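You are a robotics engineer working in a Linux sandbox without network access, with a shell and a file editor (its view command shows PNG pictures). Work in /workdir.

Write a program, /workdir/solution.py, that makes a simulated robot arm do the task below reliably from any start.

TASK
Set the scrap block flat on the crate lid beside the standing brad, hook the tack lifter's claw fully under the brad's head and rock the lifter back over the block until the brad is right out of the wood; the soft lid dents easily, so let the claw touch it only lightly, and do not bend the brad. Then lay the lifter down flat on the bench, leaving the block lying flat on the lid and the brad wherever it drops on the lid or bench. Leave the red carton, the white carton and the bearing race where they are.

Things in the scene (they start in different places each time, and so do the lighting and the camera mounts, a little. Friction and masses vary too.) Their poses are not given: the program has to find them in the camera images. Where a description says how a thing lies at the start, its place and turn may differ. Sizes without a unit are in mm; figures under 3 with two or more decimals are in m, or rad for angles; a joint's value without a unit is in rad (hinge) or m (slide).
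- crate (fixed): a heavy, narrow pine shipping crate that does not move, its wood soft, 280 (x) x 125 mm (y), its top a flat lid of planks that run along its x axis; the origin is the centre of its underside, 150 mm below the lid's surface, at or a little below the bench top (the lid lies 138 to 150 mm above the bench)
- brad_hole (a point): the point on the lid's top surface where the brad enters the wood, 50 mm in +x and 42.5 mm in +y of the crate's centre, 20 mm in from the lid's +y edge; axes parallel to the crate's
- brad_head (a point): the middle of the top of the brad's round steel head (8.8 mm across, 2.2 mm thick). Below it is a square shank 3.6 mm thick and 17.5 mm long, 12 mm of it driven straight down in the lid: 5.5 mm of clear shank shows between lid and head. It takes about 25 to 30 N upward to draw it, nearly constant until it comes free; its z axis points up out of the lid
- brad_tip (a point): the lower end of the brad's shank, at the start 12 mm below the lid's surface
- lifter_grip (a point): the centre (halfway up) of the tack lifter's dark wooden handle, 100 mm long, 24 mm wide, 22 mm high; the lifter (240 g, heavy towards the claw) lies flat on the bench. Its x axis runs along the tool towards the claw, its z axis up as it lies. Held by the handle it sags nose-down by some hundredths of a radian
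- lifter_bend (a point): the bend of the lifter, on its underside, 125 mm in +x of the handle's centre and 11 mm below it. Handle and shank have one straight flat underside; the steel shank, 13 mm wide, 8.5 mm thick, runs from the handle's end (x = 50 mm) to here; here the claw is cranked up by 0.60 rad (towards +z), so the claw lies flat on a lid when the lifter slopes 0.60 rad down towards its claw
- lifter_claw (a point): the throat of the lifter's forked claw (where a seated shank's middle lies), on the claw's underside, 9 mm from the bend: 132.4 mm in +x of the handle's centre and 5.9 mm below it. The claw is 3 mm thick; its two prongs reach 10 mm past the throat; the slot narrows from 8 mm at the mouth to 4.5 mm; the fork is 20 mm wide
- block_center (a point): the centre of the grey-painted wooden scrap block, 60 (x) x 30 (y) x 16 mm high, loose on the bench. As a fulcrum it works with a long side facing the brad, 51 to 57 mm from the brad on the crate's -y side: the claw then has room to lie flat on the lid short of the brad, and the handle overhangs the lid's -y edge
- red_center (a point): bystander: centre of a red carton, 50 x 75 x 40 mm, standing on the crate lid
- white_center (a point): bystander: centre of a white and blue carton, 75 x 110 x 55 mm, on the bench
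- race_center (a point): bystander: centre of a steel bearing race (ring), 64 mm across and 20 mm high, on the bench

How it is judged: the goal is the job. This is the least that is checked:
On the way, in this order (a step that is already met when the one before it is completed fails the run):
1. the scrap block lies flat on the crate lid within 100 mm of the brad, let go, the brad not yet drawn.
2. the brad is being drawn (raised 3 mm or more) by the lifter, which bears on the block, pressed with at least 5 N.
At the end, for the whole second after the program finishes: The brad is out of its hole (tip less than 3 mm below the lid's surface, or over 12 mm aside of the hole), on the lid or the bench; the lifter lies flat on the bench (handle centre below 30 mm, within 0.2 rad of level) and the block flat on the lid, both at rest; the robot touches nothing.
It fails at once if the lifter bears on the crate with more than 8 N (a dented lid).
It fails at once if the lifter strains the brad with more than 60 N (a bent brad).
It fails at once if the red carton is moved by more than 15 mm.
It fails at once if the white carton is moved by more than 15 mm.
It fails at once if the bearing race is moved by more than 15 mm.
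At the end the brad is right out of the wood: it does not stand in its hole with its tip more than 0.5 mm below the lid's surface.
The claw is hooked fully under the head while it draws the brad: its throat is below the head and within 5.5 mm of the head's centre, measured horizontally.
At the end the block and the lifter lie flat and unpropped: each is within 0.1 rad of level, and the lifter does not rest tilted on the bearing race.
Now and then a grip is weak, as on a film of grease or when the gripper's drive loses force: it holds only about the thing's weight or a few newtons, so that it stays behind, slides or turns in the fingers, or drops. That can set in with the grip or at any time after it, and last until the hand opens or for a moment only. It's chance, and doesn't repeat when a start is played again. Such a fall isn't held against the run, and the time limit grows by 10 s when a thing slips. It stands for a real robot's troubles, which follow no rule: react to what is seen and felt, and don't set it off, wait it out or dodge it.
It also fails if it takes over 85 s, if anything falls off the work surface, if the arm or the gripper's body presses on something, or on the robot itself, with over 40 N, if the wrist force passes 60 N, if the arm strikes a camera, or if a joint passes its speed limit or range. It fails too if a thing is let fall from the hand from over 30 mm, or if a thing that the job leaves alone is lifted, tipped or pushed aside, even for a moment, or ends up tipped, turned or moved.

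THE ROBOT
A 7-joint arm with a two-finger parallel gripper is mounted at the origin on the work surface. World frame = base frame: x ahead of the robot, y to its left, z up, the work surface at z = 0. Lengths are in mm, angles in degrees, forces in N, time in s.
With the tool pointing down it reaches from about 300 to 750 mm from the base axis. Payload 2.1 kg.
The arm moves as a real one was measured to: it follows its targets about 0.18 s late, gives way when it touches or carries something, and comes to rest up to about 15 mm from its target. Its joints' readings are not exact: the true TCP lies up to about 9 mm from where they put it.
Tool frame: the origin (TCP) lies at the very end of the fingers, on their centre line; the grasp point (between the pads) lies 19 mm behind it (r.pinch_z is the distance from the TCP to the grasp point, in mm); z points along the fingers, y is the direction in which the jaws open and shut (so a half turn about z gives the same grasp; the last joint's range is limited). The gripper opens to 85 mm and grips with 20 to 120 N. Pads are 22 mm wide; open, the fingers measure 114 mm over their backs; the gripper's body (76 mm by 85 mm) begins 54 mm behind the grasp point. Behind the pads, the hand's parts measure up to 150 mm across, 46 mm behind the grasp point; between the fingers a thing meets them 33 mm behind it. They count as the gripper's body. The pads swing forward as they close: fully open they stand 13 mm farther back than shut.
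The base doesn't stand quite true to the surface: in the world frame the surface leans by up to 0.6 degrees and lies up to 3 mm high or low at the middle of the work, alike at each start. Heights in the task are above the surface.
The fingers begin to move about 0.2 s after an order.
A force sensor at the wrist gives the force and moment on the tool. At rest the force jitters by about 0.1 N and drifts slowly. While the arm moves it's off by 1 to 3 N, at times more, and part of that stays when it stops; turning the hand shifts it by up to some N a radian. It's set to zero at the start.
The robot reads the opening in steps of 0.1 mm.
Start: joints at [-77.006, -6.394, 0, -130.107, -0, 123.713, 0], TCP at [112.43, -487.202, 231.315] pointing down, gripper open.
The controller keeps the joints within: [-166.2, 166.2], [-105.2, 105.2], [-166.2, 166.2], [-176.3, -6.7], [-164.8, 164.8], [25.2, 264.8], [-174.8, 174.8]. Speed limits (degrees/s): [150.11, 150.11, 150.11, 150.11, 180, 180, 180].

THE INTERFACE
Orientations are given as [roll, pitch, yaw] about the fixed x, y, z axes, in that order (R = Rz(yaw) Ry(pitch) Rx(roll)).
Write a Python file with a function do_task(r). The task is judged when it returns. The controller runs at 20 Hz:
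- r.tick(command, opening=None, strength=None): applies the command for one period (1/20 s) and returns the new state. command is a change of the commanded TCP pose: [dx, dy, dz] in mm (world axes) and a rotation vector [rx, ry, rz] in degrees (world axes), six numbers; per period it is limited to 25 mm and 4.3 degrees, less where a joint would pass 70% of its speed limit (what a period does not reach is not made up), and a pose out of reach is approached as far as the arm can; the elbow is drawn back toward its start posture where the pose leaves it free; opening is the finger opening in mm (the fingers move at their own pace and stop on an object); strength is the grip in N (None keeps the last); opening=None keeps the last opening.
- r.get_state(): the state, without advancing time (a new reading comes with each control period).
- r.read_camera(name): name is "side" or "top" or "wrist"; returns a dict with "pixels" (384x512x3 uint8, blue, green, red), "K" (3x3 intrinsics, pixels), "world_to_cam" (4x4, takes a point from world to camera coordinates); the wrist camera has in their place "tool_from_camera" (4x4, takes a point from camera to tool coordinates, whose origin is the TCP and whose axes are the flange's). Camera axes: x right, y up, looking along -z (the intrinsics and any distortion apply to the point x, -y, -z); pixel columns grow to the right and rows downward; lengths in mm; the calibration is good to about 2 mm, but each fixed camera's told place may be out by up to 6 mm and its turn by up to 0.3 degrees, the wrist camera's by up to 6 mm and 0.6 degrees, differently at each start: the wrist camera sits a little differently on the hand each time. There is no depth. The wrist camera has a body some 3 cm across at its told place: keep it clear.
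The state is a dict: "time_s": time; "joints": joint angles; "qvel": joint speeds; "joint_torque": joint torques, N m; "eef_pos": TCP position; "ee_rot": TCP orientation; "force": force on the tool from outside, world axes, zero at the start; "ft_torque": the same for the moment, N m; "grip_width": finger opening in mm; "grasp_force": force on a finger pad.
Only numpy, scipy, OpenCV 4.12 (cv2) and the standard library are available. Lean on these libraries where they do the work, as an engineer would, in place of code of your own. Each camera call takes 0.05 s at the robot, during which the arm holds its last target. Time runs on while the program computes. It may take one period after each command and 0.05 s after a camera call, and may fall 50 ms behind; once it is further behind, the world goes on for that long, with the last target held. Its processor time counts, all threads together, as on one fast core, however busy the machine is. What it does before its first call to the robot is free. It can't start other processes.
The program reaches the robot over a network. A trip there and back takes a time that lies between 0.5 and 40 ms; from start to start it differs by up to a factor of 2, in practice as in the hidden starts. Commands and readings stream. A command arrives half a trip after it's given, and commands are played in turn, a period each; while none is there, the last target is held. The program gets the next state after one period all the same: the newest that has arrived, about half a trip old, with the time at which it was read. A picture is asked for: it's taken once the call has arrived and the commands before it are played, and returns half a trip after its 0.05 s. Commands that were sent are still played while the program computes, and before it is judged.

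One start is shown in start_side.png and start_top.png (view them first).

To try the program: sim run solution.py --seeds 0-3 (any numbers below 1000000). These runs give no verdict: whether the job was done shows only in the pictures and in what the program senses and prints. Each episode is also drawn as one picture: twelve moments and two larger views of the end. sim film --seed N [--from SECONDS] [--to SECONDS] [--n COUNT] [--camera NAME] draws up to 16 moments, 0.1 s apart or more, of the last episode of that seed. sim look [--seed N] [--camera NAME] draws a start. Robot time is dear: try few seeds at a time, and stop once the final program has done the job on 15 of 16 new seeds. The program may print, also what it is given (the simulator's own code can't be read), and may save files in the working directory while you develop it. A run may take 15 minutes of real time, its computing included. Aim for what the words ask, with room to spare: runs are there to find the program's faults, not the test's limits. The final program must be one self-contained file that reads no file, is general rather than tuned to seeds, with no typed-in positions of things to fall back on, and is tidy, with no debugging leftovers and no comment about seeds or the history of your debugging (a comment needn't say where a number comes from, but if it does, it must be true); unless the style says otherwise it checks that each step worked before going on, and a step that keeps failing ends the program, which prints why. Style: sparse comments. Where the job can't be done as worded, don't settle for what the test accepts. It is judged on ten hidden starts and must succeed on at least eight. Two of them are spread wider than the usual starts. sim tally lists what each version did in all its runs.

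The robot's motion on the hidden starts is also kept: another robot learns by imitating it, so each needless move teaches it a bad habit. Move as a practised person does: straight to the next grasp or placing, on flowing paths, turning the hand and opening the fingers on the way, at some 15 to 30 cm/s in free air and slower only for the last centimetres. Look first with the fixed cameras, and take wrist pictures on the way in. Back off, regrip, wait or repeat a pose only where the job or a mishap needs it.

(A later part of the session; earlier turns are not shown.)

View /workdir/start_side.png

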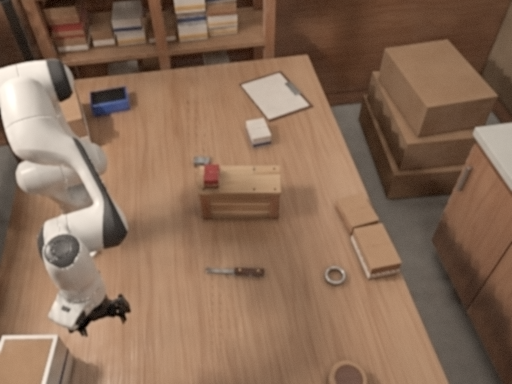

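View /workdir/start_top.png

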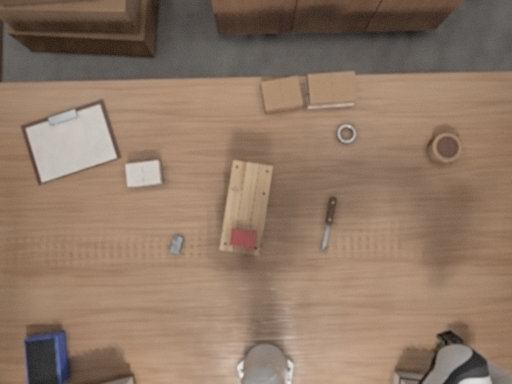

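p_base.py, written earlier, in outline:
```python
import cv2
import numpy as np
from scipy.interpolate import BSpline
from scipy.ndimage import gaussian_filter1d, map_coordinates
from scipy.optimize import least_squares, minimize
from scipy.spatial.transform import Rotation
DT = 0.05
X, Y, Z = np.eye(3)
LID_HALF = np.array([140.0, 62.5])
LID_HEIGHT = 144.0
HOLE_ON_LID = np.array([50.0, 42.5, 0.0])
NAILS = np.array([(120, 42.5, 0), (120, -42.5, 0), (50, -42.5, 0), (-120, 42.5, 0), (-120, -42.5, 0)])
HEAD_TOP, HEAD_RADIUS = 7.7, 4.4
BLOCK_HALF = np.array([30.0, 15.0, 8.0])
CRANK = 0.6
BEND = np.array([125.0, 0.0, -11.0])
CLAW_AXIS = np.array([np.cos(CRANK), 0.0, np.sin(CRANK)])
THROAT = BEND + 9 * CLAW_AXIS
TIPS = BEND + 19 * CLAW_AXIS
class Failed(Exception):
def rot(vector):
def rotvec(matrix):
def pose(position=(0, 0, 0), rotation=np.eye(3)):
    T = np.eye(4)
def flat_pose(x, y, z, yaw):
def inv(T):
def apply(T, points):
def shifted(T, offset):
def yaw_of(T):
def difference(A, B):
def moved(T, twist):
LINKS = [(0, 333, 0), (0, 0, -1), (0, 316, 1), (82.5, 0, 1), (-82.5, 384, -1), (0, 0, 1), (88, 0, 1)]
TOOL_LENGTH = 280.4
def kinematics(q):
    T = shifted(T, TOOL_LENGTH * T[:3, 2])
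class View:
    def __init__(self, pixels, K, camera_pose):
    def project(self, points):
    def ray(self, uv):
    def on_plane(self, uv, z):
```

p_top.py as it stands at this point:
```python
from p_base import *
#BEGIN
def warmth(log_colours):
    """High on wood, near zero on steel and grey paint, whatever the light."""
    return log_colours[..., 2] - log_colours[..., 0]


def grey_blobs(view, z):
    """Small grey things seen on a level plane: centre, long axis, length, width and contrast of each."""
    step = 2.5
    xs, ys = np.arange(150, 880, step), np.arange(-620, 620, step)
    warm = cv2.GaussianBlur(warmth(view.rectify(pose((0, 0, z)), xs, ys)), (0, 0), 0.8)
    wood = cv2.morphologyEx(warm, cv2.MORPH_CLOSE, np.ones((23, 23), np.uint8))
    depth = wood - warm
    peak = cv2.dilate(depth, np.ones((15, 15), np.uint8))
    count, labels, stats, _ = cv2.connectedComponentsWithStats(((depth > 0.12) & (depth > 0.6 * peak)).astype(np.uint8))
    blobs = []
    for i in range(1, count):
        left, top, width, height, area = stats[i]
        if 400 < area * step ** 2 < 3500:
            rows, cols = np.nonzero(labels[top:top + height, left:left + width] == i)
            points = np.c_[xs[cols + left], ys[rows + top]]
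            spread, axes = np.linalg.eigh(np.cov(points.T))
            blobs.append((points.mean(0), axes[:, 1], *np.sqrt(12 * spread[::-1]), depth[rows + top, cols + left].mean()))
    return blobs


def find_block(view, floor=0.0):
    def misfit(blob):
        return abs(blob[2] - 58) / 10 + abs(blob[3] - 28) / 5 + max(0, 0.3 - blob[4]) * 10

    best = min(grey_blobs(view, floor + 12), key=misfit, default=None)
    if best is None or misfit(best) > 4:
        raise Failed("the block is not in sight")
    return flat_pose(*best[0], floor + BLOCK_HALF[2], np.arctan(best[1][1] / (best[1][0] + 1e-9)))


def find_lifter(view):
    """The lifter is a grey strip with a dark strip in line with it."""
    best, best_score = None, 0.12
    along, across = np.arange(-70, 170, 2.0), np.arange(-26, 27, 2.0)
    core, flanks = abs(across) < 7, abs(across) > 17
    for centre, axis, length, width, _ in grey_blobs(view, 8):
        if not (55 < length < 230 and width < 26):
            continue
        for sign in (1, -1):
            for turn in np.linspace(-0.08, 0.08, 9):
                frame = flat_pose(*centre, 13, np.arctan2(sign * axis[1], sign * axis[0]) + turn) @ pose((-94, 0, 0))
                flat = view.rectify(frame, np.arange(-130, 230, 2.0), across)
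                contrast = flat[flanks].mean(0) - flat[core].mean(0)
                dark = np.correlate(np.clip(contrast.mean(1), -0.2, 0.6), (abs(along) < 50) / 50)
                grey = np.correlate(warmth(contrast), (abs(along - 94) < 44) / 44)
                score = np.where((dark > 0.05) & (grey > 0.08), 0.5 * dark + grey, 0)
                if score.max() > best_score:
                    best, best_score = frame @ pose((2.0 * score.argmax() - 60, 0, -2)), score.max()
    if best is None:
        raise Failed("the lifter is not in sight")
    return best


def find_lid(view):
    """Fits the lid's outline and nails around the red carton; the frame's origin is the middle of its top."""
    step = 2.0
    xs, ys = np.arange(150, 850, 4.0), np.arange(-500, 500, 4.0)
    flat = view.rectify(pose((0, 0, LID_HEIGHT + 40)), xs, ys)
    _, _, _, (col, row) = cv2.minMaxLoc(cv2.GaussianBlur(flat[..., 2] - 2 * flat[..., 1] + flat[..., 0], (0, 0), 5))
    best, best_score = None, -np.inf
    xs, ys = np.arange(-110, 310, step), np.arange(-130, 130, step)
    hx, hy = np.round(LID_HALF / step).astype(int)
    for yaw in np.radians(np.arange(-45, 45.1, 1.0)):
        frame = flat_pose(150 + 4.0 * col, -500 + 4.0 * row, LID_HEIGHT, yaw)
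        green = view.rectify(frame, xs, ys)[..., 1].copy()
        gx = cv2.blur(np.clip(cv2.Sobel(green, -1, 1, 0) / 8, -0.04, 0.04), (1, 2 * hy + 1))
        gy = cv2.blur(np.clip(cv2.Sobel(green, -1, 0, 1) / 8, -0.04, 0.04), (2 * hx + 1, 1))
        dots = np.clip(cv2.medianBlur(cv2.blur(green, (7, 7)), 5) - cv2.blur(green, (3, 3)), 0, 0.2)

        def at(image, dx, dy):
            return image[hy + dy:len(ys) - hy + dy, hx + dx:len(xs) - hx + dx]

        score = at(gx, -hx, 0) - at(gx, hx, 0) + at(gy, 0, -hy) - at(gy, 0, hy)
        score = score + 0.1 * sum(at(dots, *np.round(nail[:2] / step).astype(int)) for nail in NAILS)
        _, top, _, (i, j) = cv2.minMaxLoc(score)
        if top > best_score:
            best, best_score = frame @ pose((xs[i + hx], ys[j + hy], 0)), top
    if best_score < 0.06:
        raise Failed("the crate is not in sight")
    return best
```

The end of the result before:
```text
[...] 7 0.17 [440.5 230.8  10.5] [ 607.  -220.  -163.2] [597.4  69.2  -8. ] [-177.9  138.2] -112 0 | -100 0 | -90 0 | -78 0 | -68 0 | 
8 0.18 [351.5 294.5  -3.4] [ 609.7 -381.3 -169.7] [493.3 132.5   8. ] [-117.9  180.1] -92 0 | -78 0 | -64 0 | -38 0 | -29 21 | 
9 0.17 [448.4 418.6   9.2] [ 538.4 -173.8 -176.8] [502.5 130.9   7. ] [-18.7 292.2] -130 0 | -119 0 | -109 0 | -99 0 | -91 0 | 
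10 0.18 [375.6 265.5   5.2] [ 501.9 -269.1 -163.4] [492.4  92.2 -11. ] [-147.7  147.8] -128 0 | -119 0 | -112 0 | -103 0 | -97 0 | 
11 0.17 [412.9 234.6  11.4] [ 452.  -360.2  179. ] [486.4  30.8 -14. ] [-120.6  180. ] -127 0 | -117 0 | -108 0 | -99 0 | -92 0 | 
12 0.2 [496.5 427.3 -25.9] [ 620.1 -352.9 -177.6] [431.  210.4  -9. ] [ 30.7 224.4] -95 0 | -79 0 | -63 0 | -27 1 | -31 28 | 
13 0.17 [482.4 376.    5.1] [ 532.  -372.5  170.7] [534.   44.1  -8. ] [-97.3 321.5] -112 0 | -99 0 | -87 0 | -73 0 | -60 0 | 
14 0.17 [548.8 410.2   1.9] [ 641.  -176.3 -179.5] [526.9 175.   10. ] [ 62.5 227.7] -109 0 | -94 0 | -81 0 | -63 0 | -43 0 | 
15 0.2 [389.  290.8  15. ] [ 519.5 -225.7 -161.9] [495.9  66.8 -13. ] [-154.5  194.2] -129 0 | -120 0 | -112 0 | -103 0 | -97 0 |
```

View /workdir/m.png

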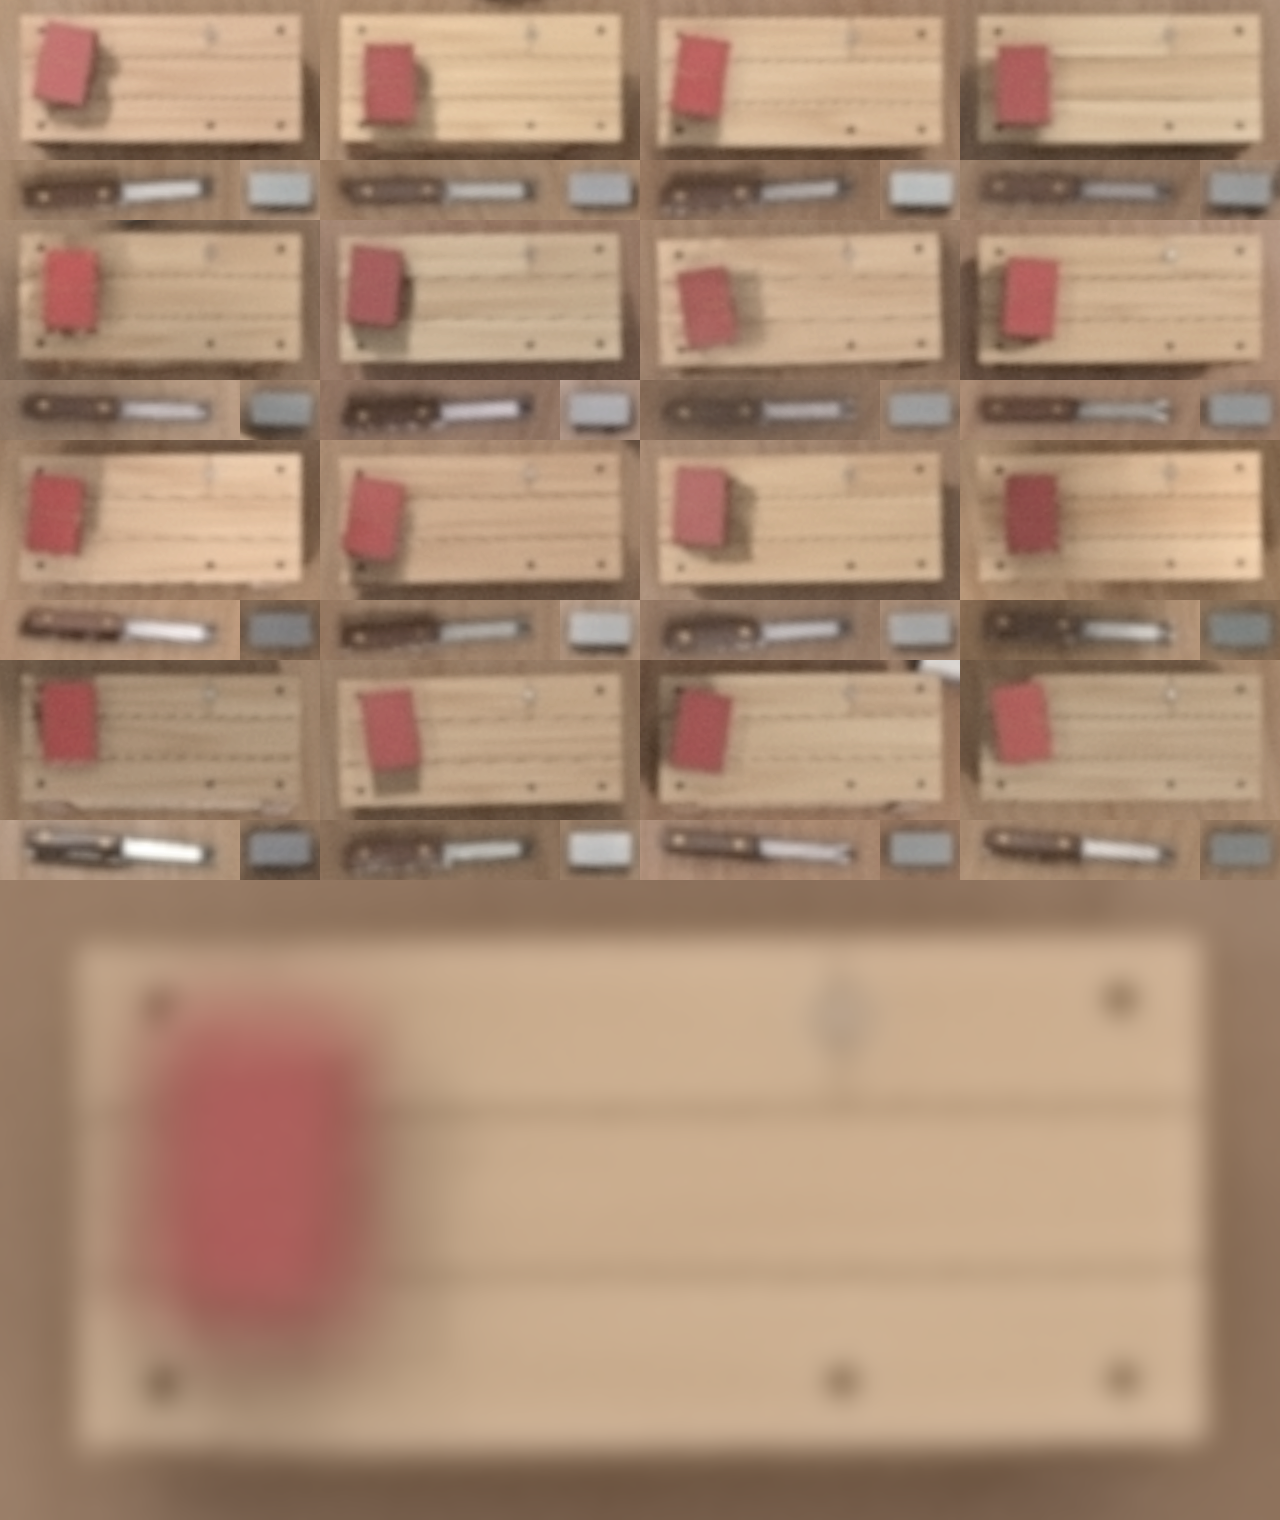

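```bash
cd /workdir; sed -i '/^NAILS/s/42.5/47.5/g' p_base.py
python3 - <<'E'
s=open('p_top.py').read()
a=s.index("            for turn in");b=s.index("    if best is None:\n        raise Failed(\"the lifter")
body=s[a:b].split('\n')[1:]
s=s[:a]+'\n'.join(l[4:] for l in body).replace(" + turn)",")")+s[b:]
open('p_top.py','w').write(s)
E
cat > build.py <<'E'
import sys
out=open('p_base.py').read()
for f in sys.argv[2:]:
    out+='\n\n'+open(f).read().split('#BEGIN\n')[1]
open(sys.argv[1],'w').write(out)
E
cat > e1.py <<'E'
#BEGIN
import pickle
def sp(s): return pose(s['eef_pos'],Rotation.from_euler('xyz',s['ee_rot'],degrees=True).as_matrix())
def do_task(r):
    c=r.read_camera('top');v=View(c['pixels'],c['K'],inv(c['world_to_cam']))
    b=find_block(v);l=find_lifter(v);C=find_lid(v)
    cmd=[kinematics(np.radians([-77.006,-6.394,0,-130.107,0,123.713,0]))[0]];log=[];pics=[]
    def to(T,op=None):
        d=difference(T,cmd[0]);s=r.tick(np.r_[d[:3],np.degrees(d[3:])],opening=op);cmd[0]=T;log.append((T,s))
    def go(T,t,hold=10,op=None):
        A=cmd[0];d=difference(T,A);n=int(t/DT)
        for i in range(1,n+1):
            u=i/n;to(moved(A,d*(3*u*u-2*u**3)),op)
        for i in range(hold):to(T,op)
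        print(np.round(difference(sp(log[-1][1]),T)*[1,1,1,57,57,57],2),log[-1][1]['force'].round(1))
    def pic(): pics.append((r.read_camera('wrist'),r.get_state()))
    pic()
    G=l@pose((35,0,0),rot(Y*(np.pi-.5)))
    go(shifted(G,Z*120),2.5);pic()
    go(shifted(G,Z*45),1,op=50);pic()
    D=rot(-Z*np.pi/2)@rot(X*np.pi)
    go(shifted(G,Z*260),1.2,0)
    P=C@pose((50,-15,0),D)
    go(shifted(P,Z*120),2.5);pic()
    go(shifted(P,Z*50),1,op=85);pic()
    for d in (X,Y,Z):
        go(shifted(P,Z*50+d*20),1.5,6);pic();go(shifted(P,Z*50),1.5,6);pic()
    go(b@pose((0,0,190),D),1.5);pic()
    go(b@pose((0,0,60),D),1);pic()
    pickle.dump((log,pics,b,l,C),open('/workdir/data/e1.pkl','wb'))
E
python3 build.py x.py p_top.py e1.py; sim run x.py --seeds 0; python3 - <<'E'
import pickle,cv2,numpy as np
log,pics,*_=pickle.load(open('data/e1.pkl','rb'))
i=[pics[k][0]['pixels'] for k in (1,2,3,4,-2,-1)]
cv2.imwrite('m.png',np.vstack([np.hstack(i[:3]),np.hstack(i[3:])]))
E
```

View /workdir/m.png

```text
seed 0: ran (26.68 s, 0.12 s of it while the program computed)
  peaks (forces smoothed over 0.04 s; joint_speed as a share of its limit): {'wrist_N': 1.46, 'joint_speed': 0.43}
  printed:
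    [-2.06 -0.57 -0.49 -1.38 -0.92 -0.83] [-0.4 -0.6 -0. ]
    [-0.81 -0.68  1.2  -1.24  0.13 -0.86] [-0.6 -0.4  0.3]
    [ -1.02  -1.77 -13.92  -1.62  -0.88  -0.88] [0.2 0.3 1.9]
    [ 4.73  2.96 -0.97  0.89  1.02  0.61] [ 0.2 -0.3  0. ]
    [0.17 1.77 1.55 0.9  0.8  0.39] [ 0.2 -0.1  0.2]
    [-7.57  1.25  0.32  0.98  0.27  0.15] [-0.   0.1 -0.1]
    [ 5.95  3.22 -1.91  0.9   0.71  0.44] [ 0.3 -0.   0.1]
    [ 2.18  1.54 -1.99  0.87  0.75  0.46] [ 0.2 -0.1  0. ]
    [ 5.16  6.49 -2.03  0.58  0.69 -0.9 ] [ 0.2  0.1 -0. ]
    [ 4.12  6.31 -4.17  0.73 -0.1  -0.87] [0.3 0.1 0. ]
    [-0.86  5.14  3.73  0.57  0.68 -0.9 ] [ 0.3  0.1 -0. ]
    [-4.89 -1.82 -0.3   1.06  0.15  0.45] [0.1 0.1 0.3]
    [-0.83  0.44 -1.07  0.37  1.02  0.28] [0.1 0.  0.1]
seed 0 drawn, picture: /workdir/pics/film_19_0.png
1 run
```

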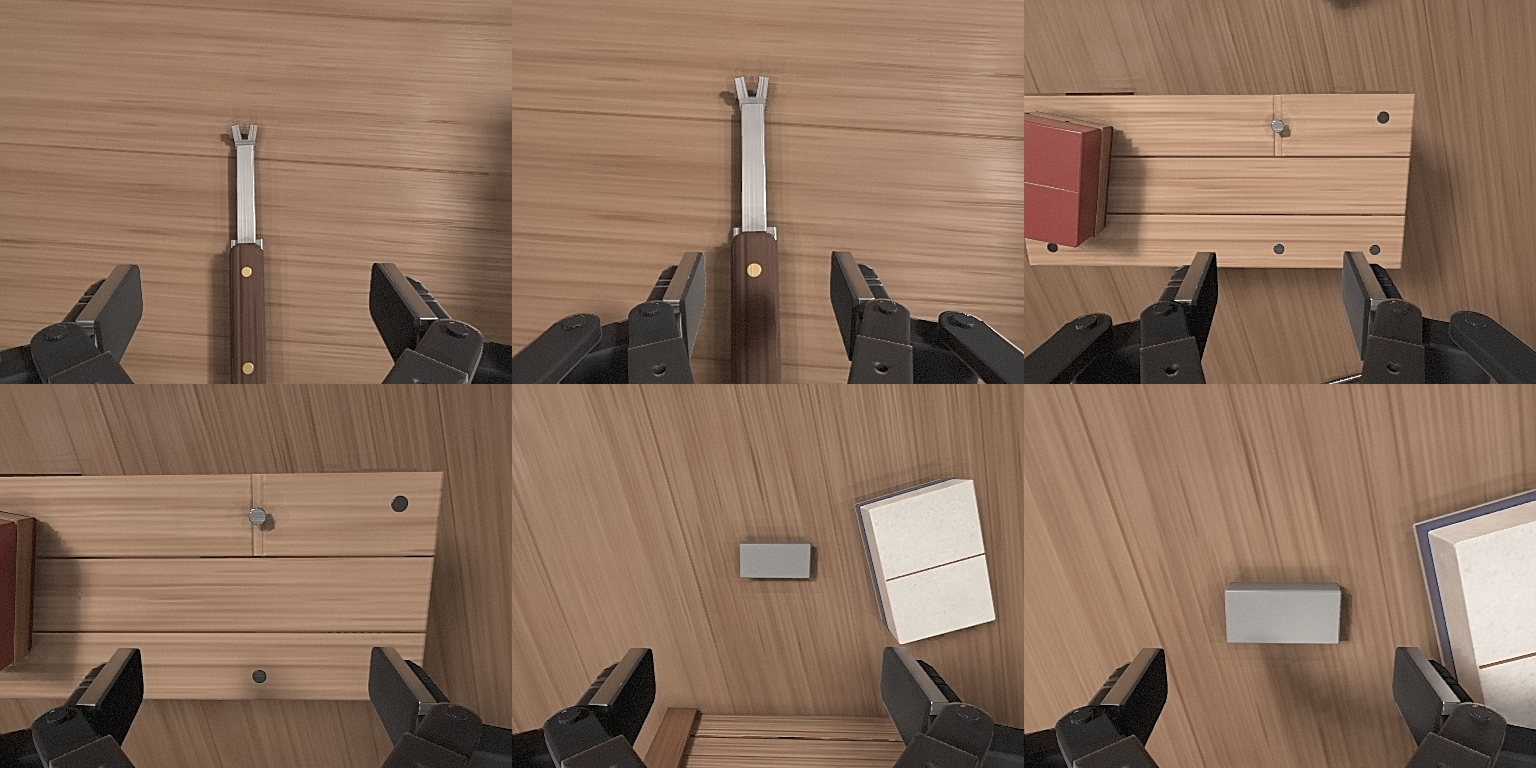

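```bash
cd /workdir; cat > plot.py <<'E'
import numpy as np,cv2
def plot(panels,t,fn='m2.png',W=1600,H=170):
    cols=[(0,0,220),(0,150,0),(220,0,0),(0,0,0),(200,0,200),(0,160,200),(150,150,0)]
    out=[];t=np.asarray(t)
    for name,ys,*lim in panels:
        ys=np.asarray(ys).reshape(len(t),-1);im=np.full((H,W,3),255,np.uint8)
        lo,hi=lim if lim else (np.nanmin(ys),np.nanmax(ys)+1e-6)
        fx=lambda x:(x-t[0])/(t[-1]-t[0])*(W-60)+55;fy=lambda y:H-8-(np.clip(y,lo,hi)-lo)/(hi-lo)*(H-16)
        for k in range(int(t[0])+1,int(t[-1])+1):
            cv2.line(im,(int(fx(k)),0),(int(fx(k)),H),(225,)*3);cv2.putText(im,str(k),(int(fx(k)),H-2),0,.35,(0,0,0))
        for y in np.linspace(lo,hi,5):
            cv2.line(im,(55,int(fy(y))),(W,int(fy(y))),(215,)*3);cv2.putText(im,'%.2f'%y,(0,int(fy(y))+4),0,.38,(0,0,0))
        for i in range(ys.shape[1]):
            cv2.polylines(im,[(np.c_[fx(t),fy(np.nan_to_num(ys[:,i]))]*16).astype(np.int32)],False,cols[i],1,cv2.LINE_AA,4)
        cv2.putText(im,name,(60,18),0,.5,(0,0,0));out.append(im)
    cv2.imwrite(fn,np.vstack(out))
E
cat > t3.py <<'E'
from p_base import *
from plot import plot
import pickle
np.set_printoptions(precision=3,suppress=True)
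log,pics,*_=pickle.load(open('data/e1.pkl','rb'))
z=lambda k,x,y,w,h,f:cv2.resize(pics[k][0]['pixels'][y:y+h,x:x+w],None,fx=f,fy=f,interpolation=cv2.INTER_CUBIC)
cv2.imwrite('m.png',np.hstack([z(2,210,65,60,70,8),z(2,210,215,60,70,8),z(4,230,100,60,70,8)]))
t=np.array([s['time_s'] for _,s in log]);Q=np.array([s['joints'] for _,s in log]);V=np.array([s['qvel'] for _,s in log])
Qd=[]
for (T,s) in log:
    q=np.radians(s['joints'])
    for i in range(5):
        A,J=kinematics(q);q=q+np.linalg.pinv(J)@difference(T,A)
    Qd.append(np.degrees(q))
Qd=np.array(Qd);E=Qd-Q
for j in range(7):
    m=abs(V[:,j])>1
    a=np.gradient(gaussian_filter1d(V[:,j],1))/DT
    A=np.c_[V[:,j],np.sign(V[:,j]),np.ones(len(t)),a][m];c=np.linalg.lstsq(A,E[m,j])[0];print(j,c,(A@c-E[m,j]).std())
print(np.diff(t)[:30],Q[55:60])
plot([(f'j{j+1} err-0.2v, v/10',np.c_[E[:,j]-.2*V[:,j],V[:,j]/10],-2,2) for j in range(7)]+[('q3',Q[:,2])],t)
E
python3 t3.py
```

View /workdir/m.png

View /workdir/m2.png

```text
0 [ 0.152 -0.032 -0.032  0.018] 0.5868258714086371
1 [ 0.255  0.615 -0.144  0.024] 1.076779302508895
2 [ 0.143  0.039  0.499 -0.005] 0.5945044099551673
3 [ 0.276  1.141 -0.013  0.017] 0.7631943713899214
4 [ 0.238  0.552 -0.538 -0.001] 0.32305033817759465
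5 [ 0.224  0.903 -0.242  0.012] 0.7073962448565243
6 [0.192 1.349 0.03  0.013] 0.1264802874277065
[0.05 0.05 0.05 0.05 0.05 0.05 0.05 0.05 0.05 0.05 0.05 0.05 0.05 0.05
 0.05 0.05 0.05 0.05 0.05 0.05 0.05 0.05 0.05 0.05 0.05 0.05 0.05 0.05
 0.05 0.05] [[-25.416  37.267  15.129 -83.629 -17.013  92.531 -10.446]
 [-25.095  37.297  14.677 -83.472 -17.013  92.493 -10.663]
 [-24.789  37.298  14.245 -83.358 -17.013  92.472 -10.857]
 [-24.487  37.298  13.83  -83.26  -16.999  92.465 -11.03 ]
 [-24.18   37.298  13.419 -83.181 -16.919  92.465 -11.186]]
```

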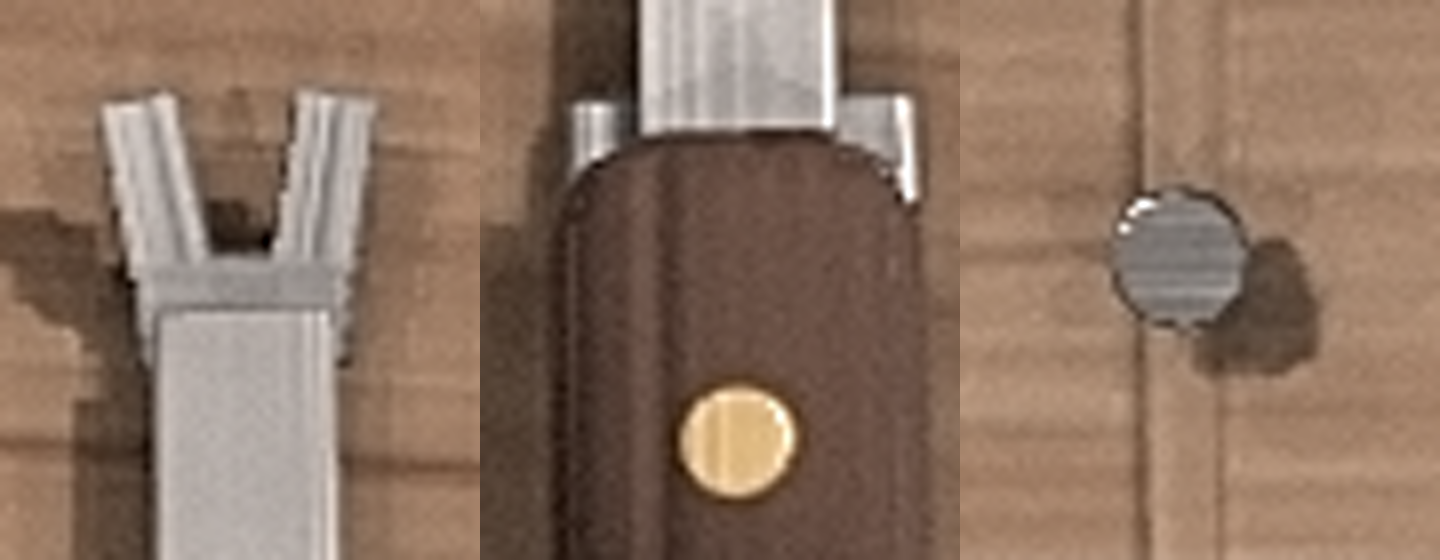

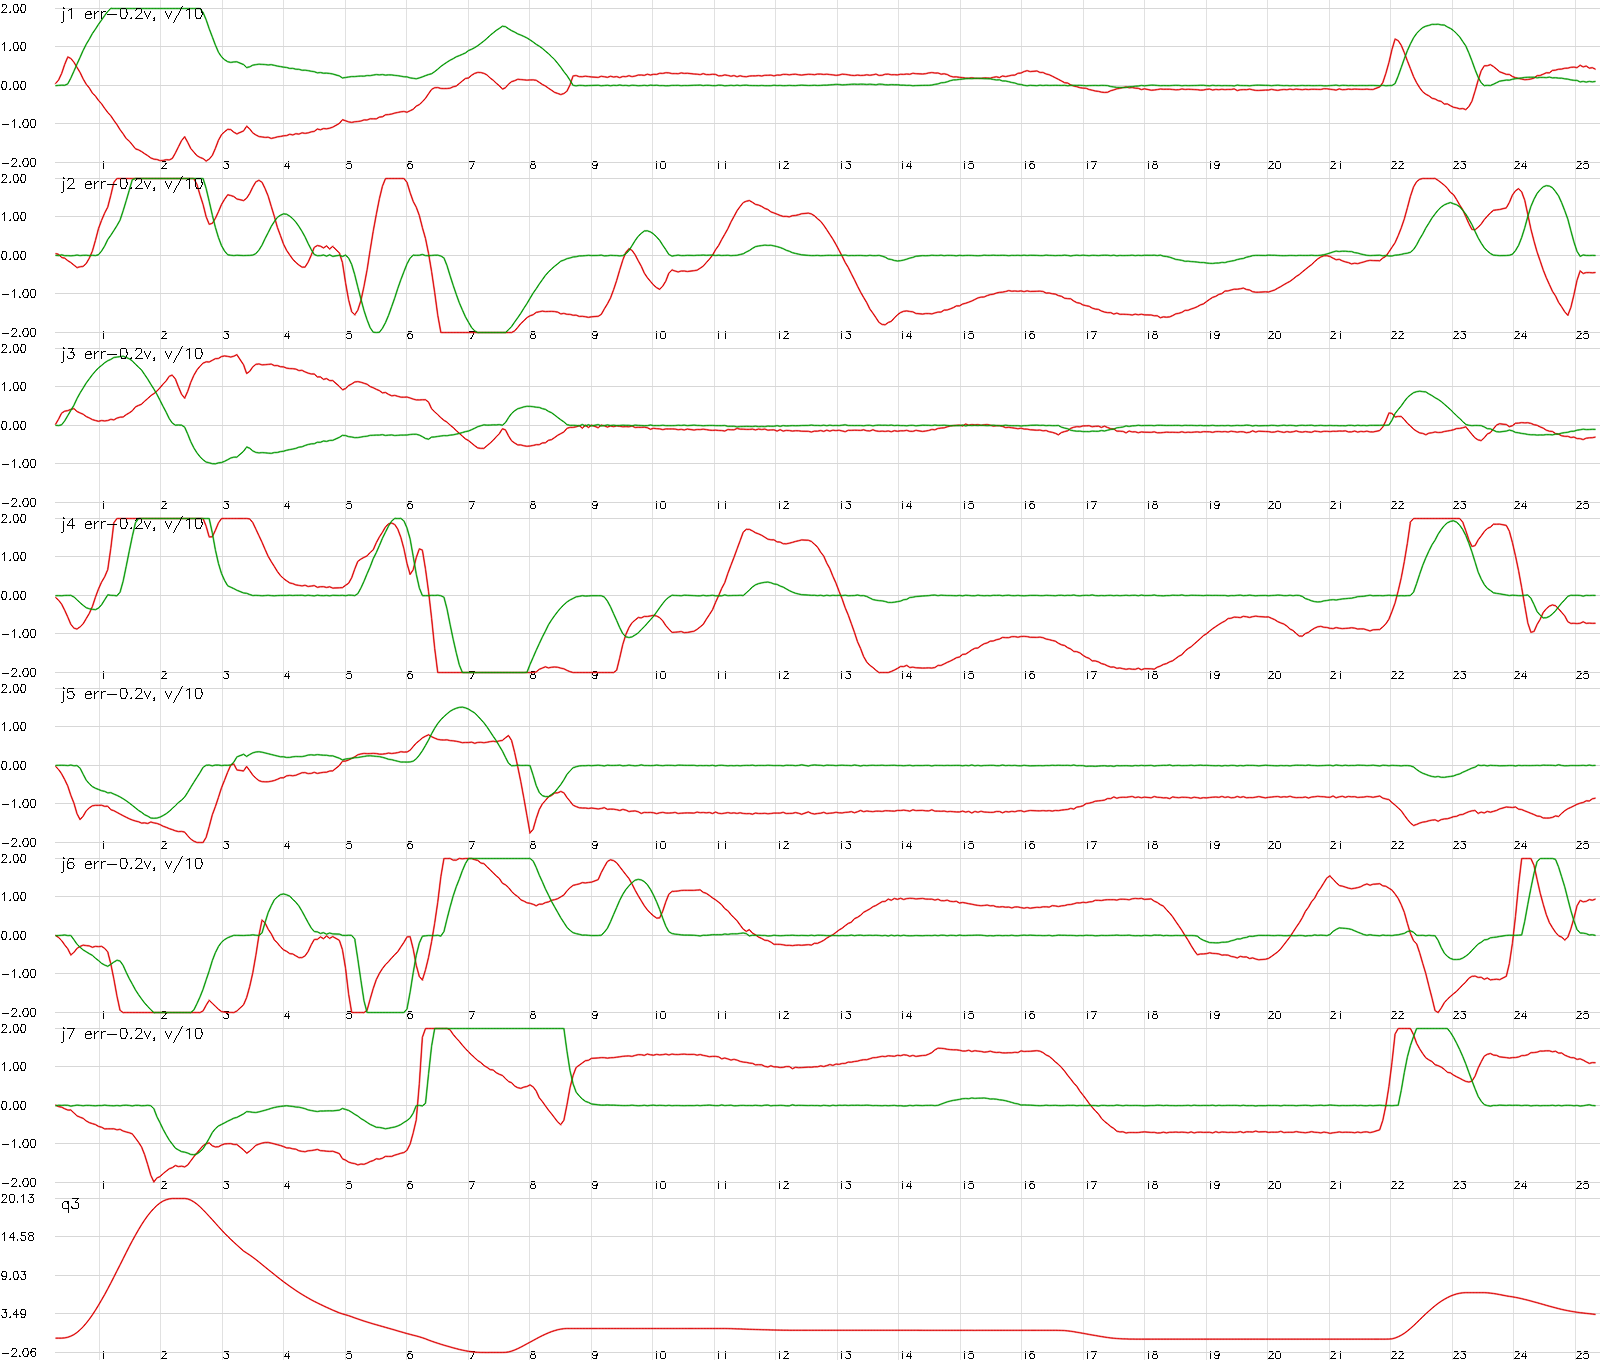

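```bash
cd /workdir; cat > dyn.py <<'E'
from p_base import *
Q0=np.radians([-77.006,-6.394,0,-130.107,0,123.713,0])
MS=[4.97,.647,3.23,3.59,1.226,1.667,.735,1.1]
CM=np.array([[.0039,.0021,-.0476],[-.0031,-.0287,.0035],[.0275,.0393,-.0665],[-.0532,.1044,.0275],[-.012,.0411,-.0384],[.0601,-.0141,-.0105],[.0105,-.0043,.0616],[0,0,.17]])
IN=[.01,.02,.03,.025,.025,.004,.008,.002]
def mass(q):
    T=np.eye(4);F=[]
    for (a,d,sa),an in zip(LINKS,q):
        a/=1000;d/=1000
        c,s,ca=np.cos(an),np.sin(an),1-abs(sa)
        T=T@np.array([[c,-s,0,a],[s*ca,c*ca,-sa,-d*sa],[s*sa,c*sa,ca,d*ca],[0,0,0,1]]);F.append(T)
    F=np.array(F);M=np.zeros((7,7));G=[]
    for i in range(8):
        k=min(i,6);m=(np.arange(7)<=k)[:,None]
        Jw=F[:,:3,2]*m;Jv=np.cross(Jw,apply(F[k],CM[i])-F[:,:3,3])
        M+=MS[i]*Jv@Jv.T+IN[i]*Jw@Jw.T;G.append(9.81*Jv[:,2]*MS[i])
    return M,np.sum(G,0)
def kin(q):
    T,J=kinematics(q);J[:3]/=1000;return T,J
def ikstep(q,T,k=.025):
    A,J=kin(q);P=np.linalg.pinv(J);q=q+k*(np.eye(7)-P@J)@(Q0-q)
    for i in range(3):
        A,J=kin(q);e=difference(T,A);e[:3]/=1000;q=q+np.linalg.pinv(J)@e
    return q
E
cat > t4.py <<'E'
from dyn import *
from plot import plot
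import pickle
np.set_printoptions(precision=3,suppress=True,linewidth=150)
log,pics,*_=pickle.load(open('data/e1.pkl','rb'))
t=np.array([s['time_s'] for _,s in log]);Q=np.radians([s['joints'] for _,s in log]);V=np.radians([s['qvel'] for _,s in log]);TQ=np.array([s['joint_torque'] for _,s in log])
MG=[mass(q) for q in Q];G=np.array([g for m,g in MG]);M=np.array([m for m,g in MG]);J=np.array([kin(q)[1] for q in Q])
A=np.gradient(V,t,axis=0)
def targets(k):
    q=Q0;o=[]
    for T,s in log:q=ikstep(q,T,k);o.append(q)
    return np.array(o)
Kq=np.array([40,30,50,25,35,25,10.]);Kd=np.array([4,6,5,5,3,2,1.])
def tau(p,Qd):
    Qs=np.array([np.interp(t-p[4],t,Qd[:,j]) for j in range(7)]).T
    E=Qs-Q;f=lambda k,x:np.einsum('nij,i,nik,nk->nj',J,np.repeat(k,3),J,x)
    return Kq*E+f(p[:2],E)-p[5:12]*V-f(p[2:4],V)
def res(p,Qd):
    return (tau(p,Qd)-np.einsum('nij,nj->ni',M,A)-p[26]*A-p[12:19]*np.sign(V)-p[19:26])[abs(V)>.008]
best=None
for k in (.02,.025,.03,.035,.04,.05):
    Qd=targets(k);s=least_squares(res,np.r_[400,15,37,2,.03,Kd,np.ones(7)*.5,np.zeros(7),.1],args=(Qd,),x_scale='jac',loss='soft_l1',f_scale=.1)
    print(k,s.cost,s.fun.std())
    if best is None or s.cost<best[0]:best=s.cost,s.x,Qd
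_,p,Qd=best;print(p[:5],p[5:12],p[12:19],p[19:26],p[26:],sep='\n')
m=tau(p,Qd);MA=np.einsum('nij,nj->ni',M,A)+p[26]*A
plot([(f'j{j+1} model, v, meas-g',np.c_[(m-MA)[:,j],V[:,j]*10,(TQ-G-MA)[:,j]],-3,3) for j in range(7)],t)
E
python3 t4.py
```

View /workdir/m2.png

```text
0.02 298.2897381697976 4.209247293057099
0.025 303.08189730208346 4.341663740788754
0.03 307.5722381390051 4.469472847517526
0.035 311.63454532516056 4.582584503349536
0.04 315.323809674197 4.704638312309707
0.05 321.74303226018804 4.8668937523314435
[ 11.836   2.263 -14.952   0.892  -0.15 ]
[38.209 11.679 28.066 10.453 17.359  8.914  3.023]
[ 4.12   0.95   2.751  0.766 -1.95   0.343  0.333]
[-16.807   0.746  19.206   0.015  -2.756  -0.354   0.74 ]
[0.805]
```

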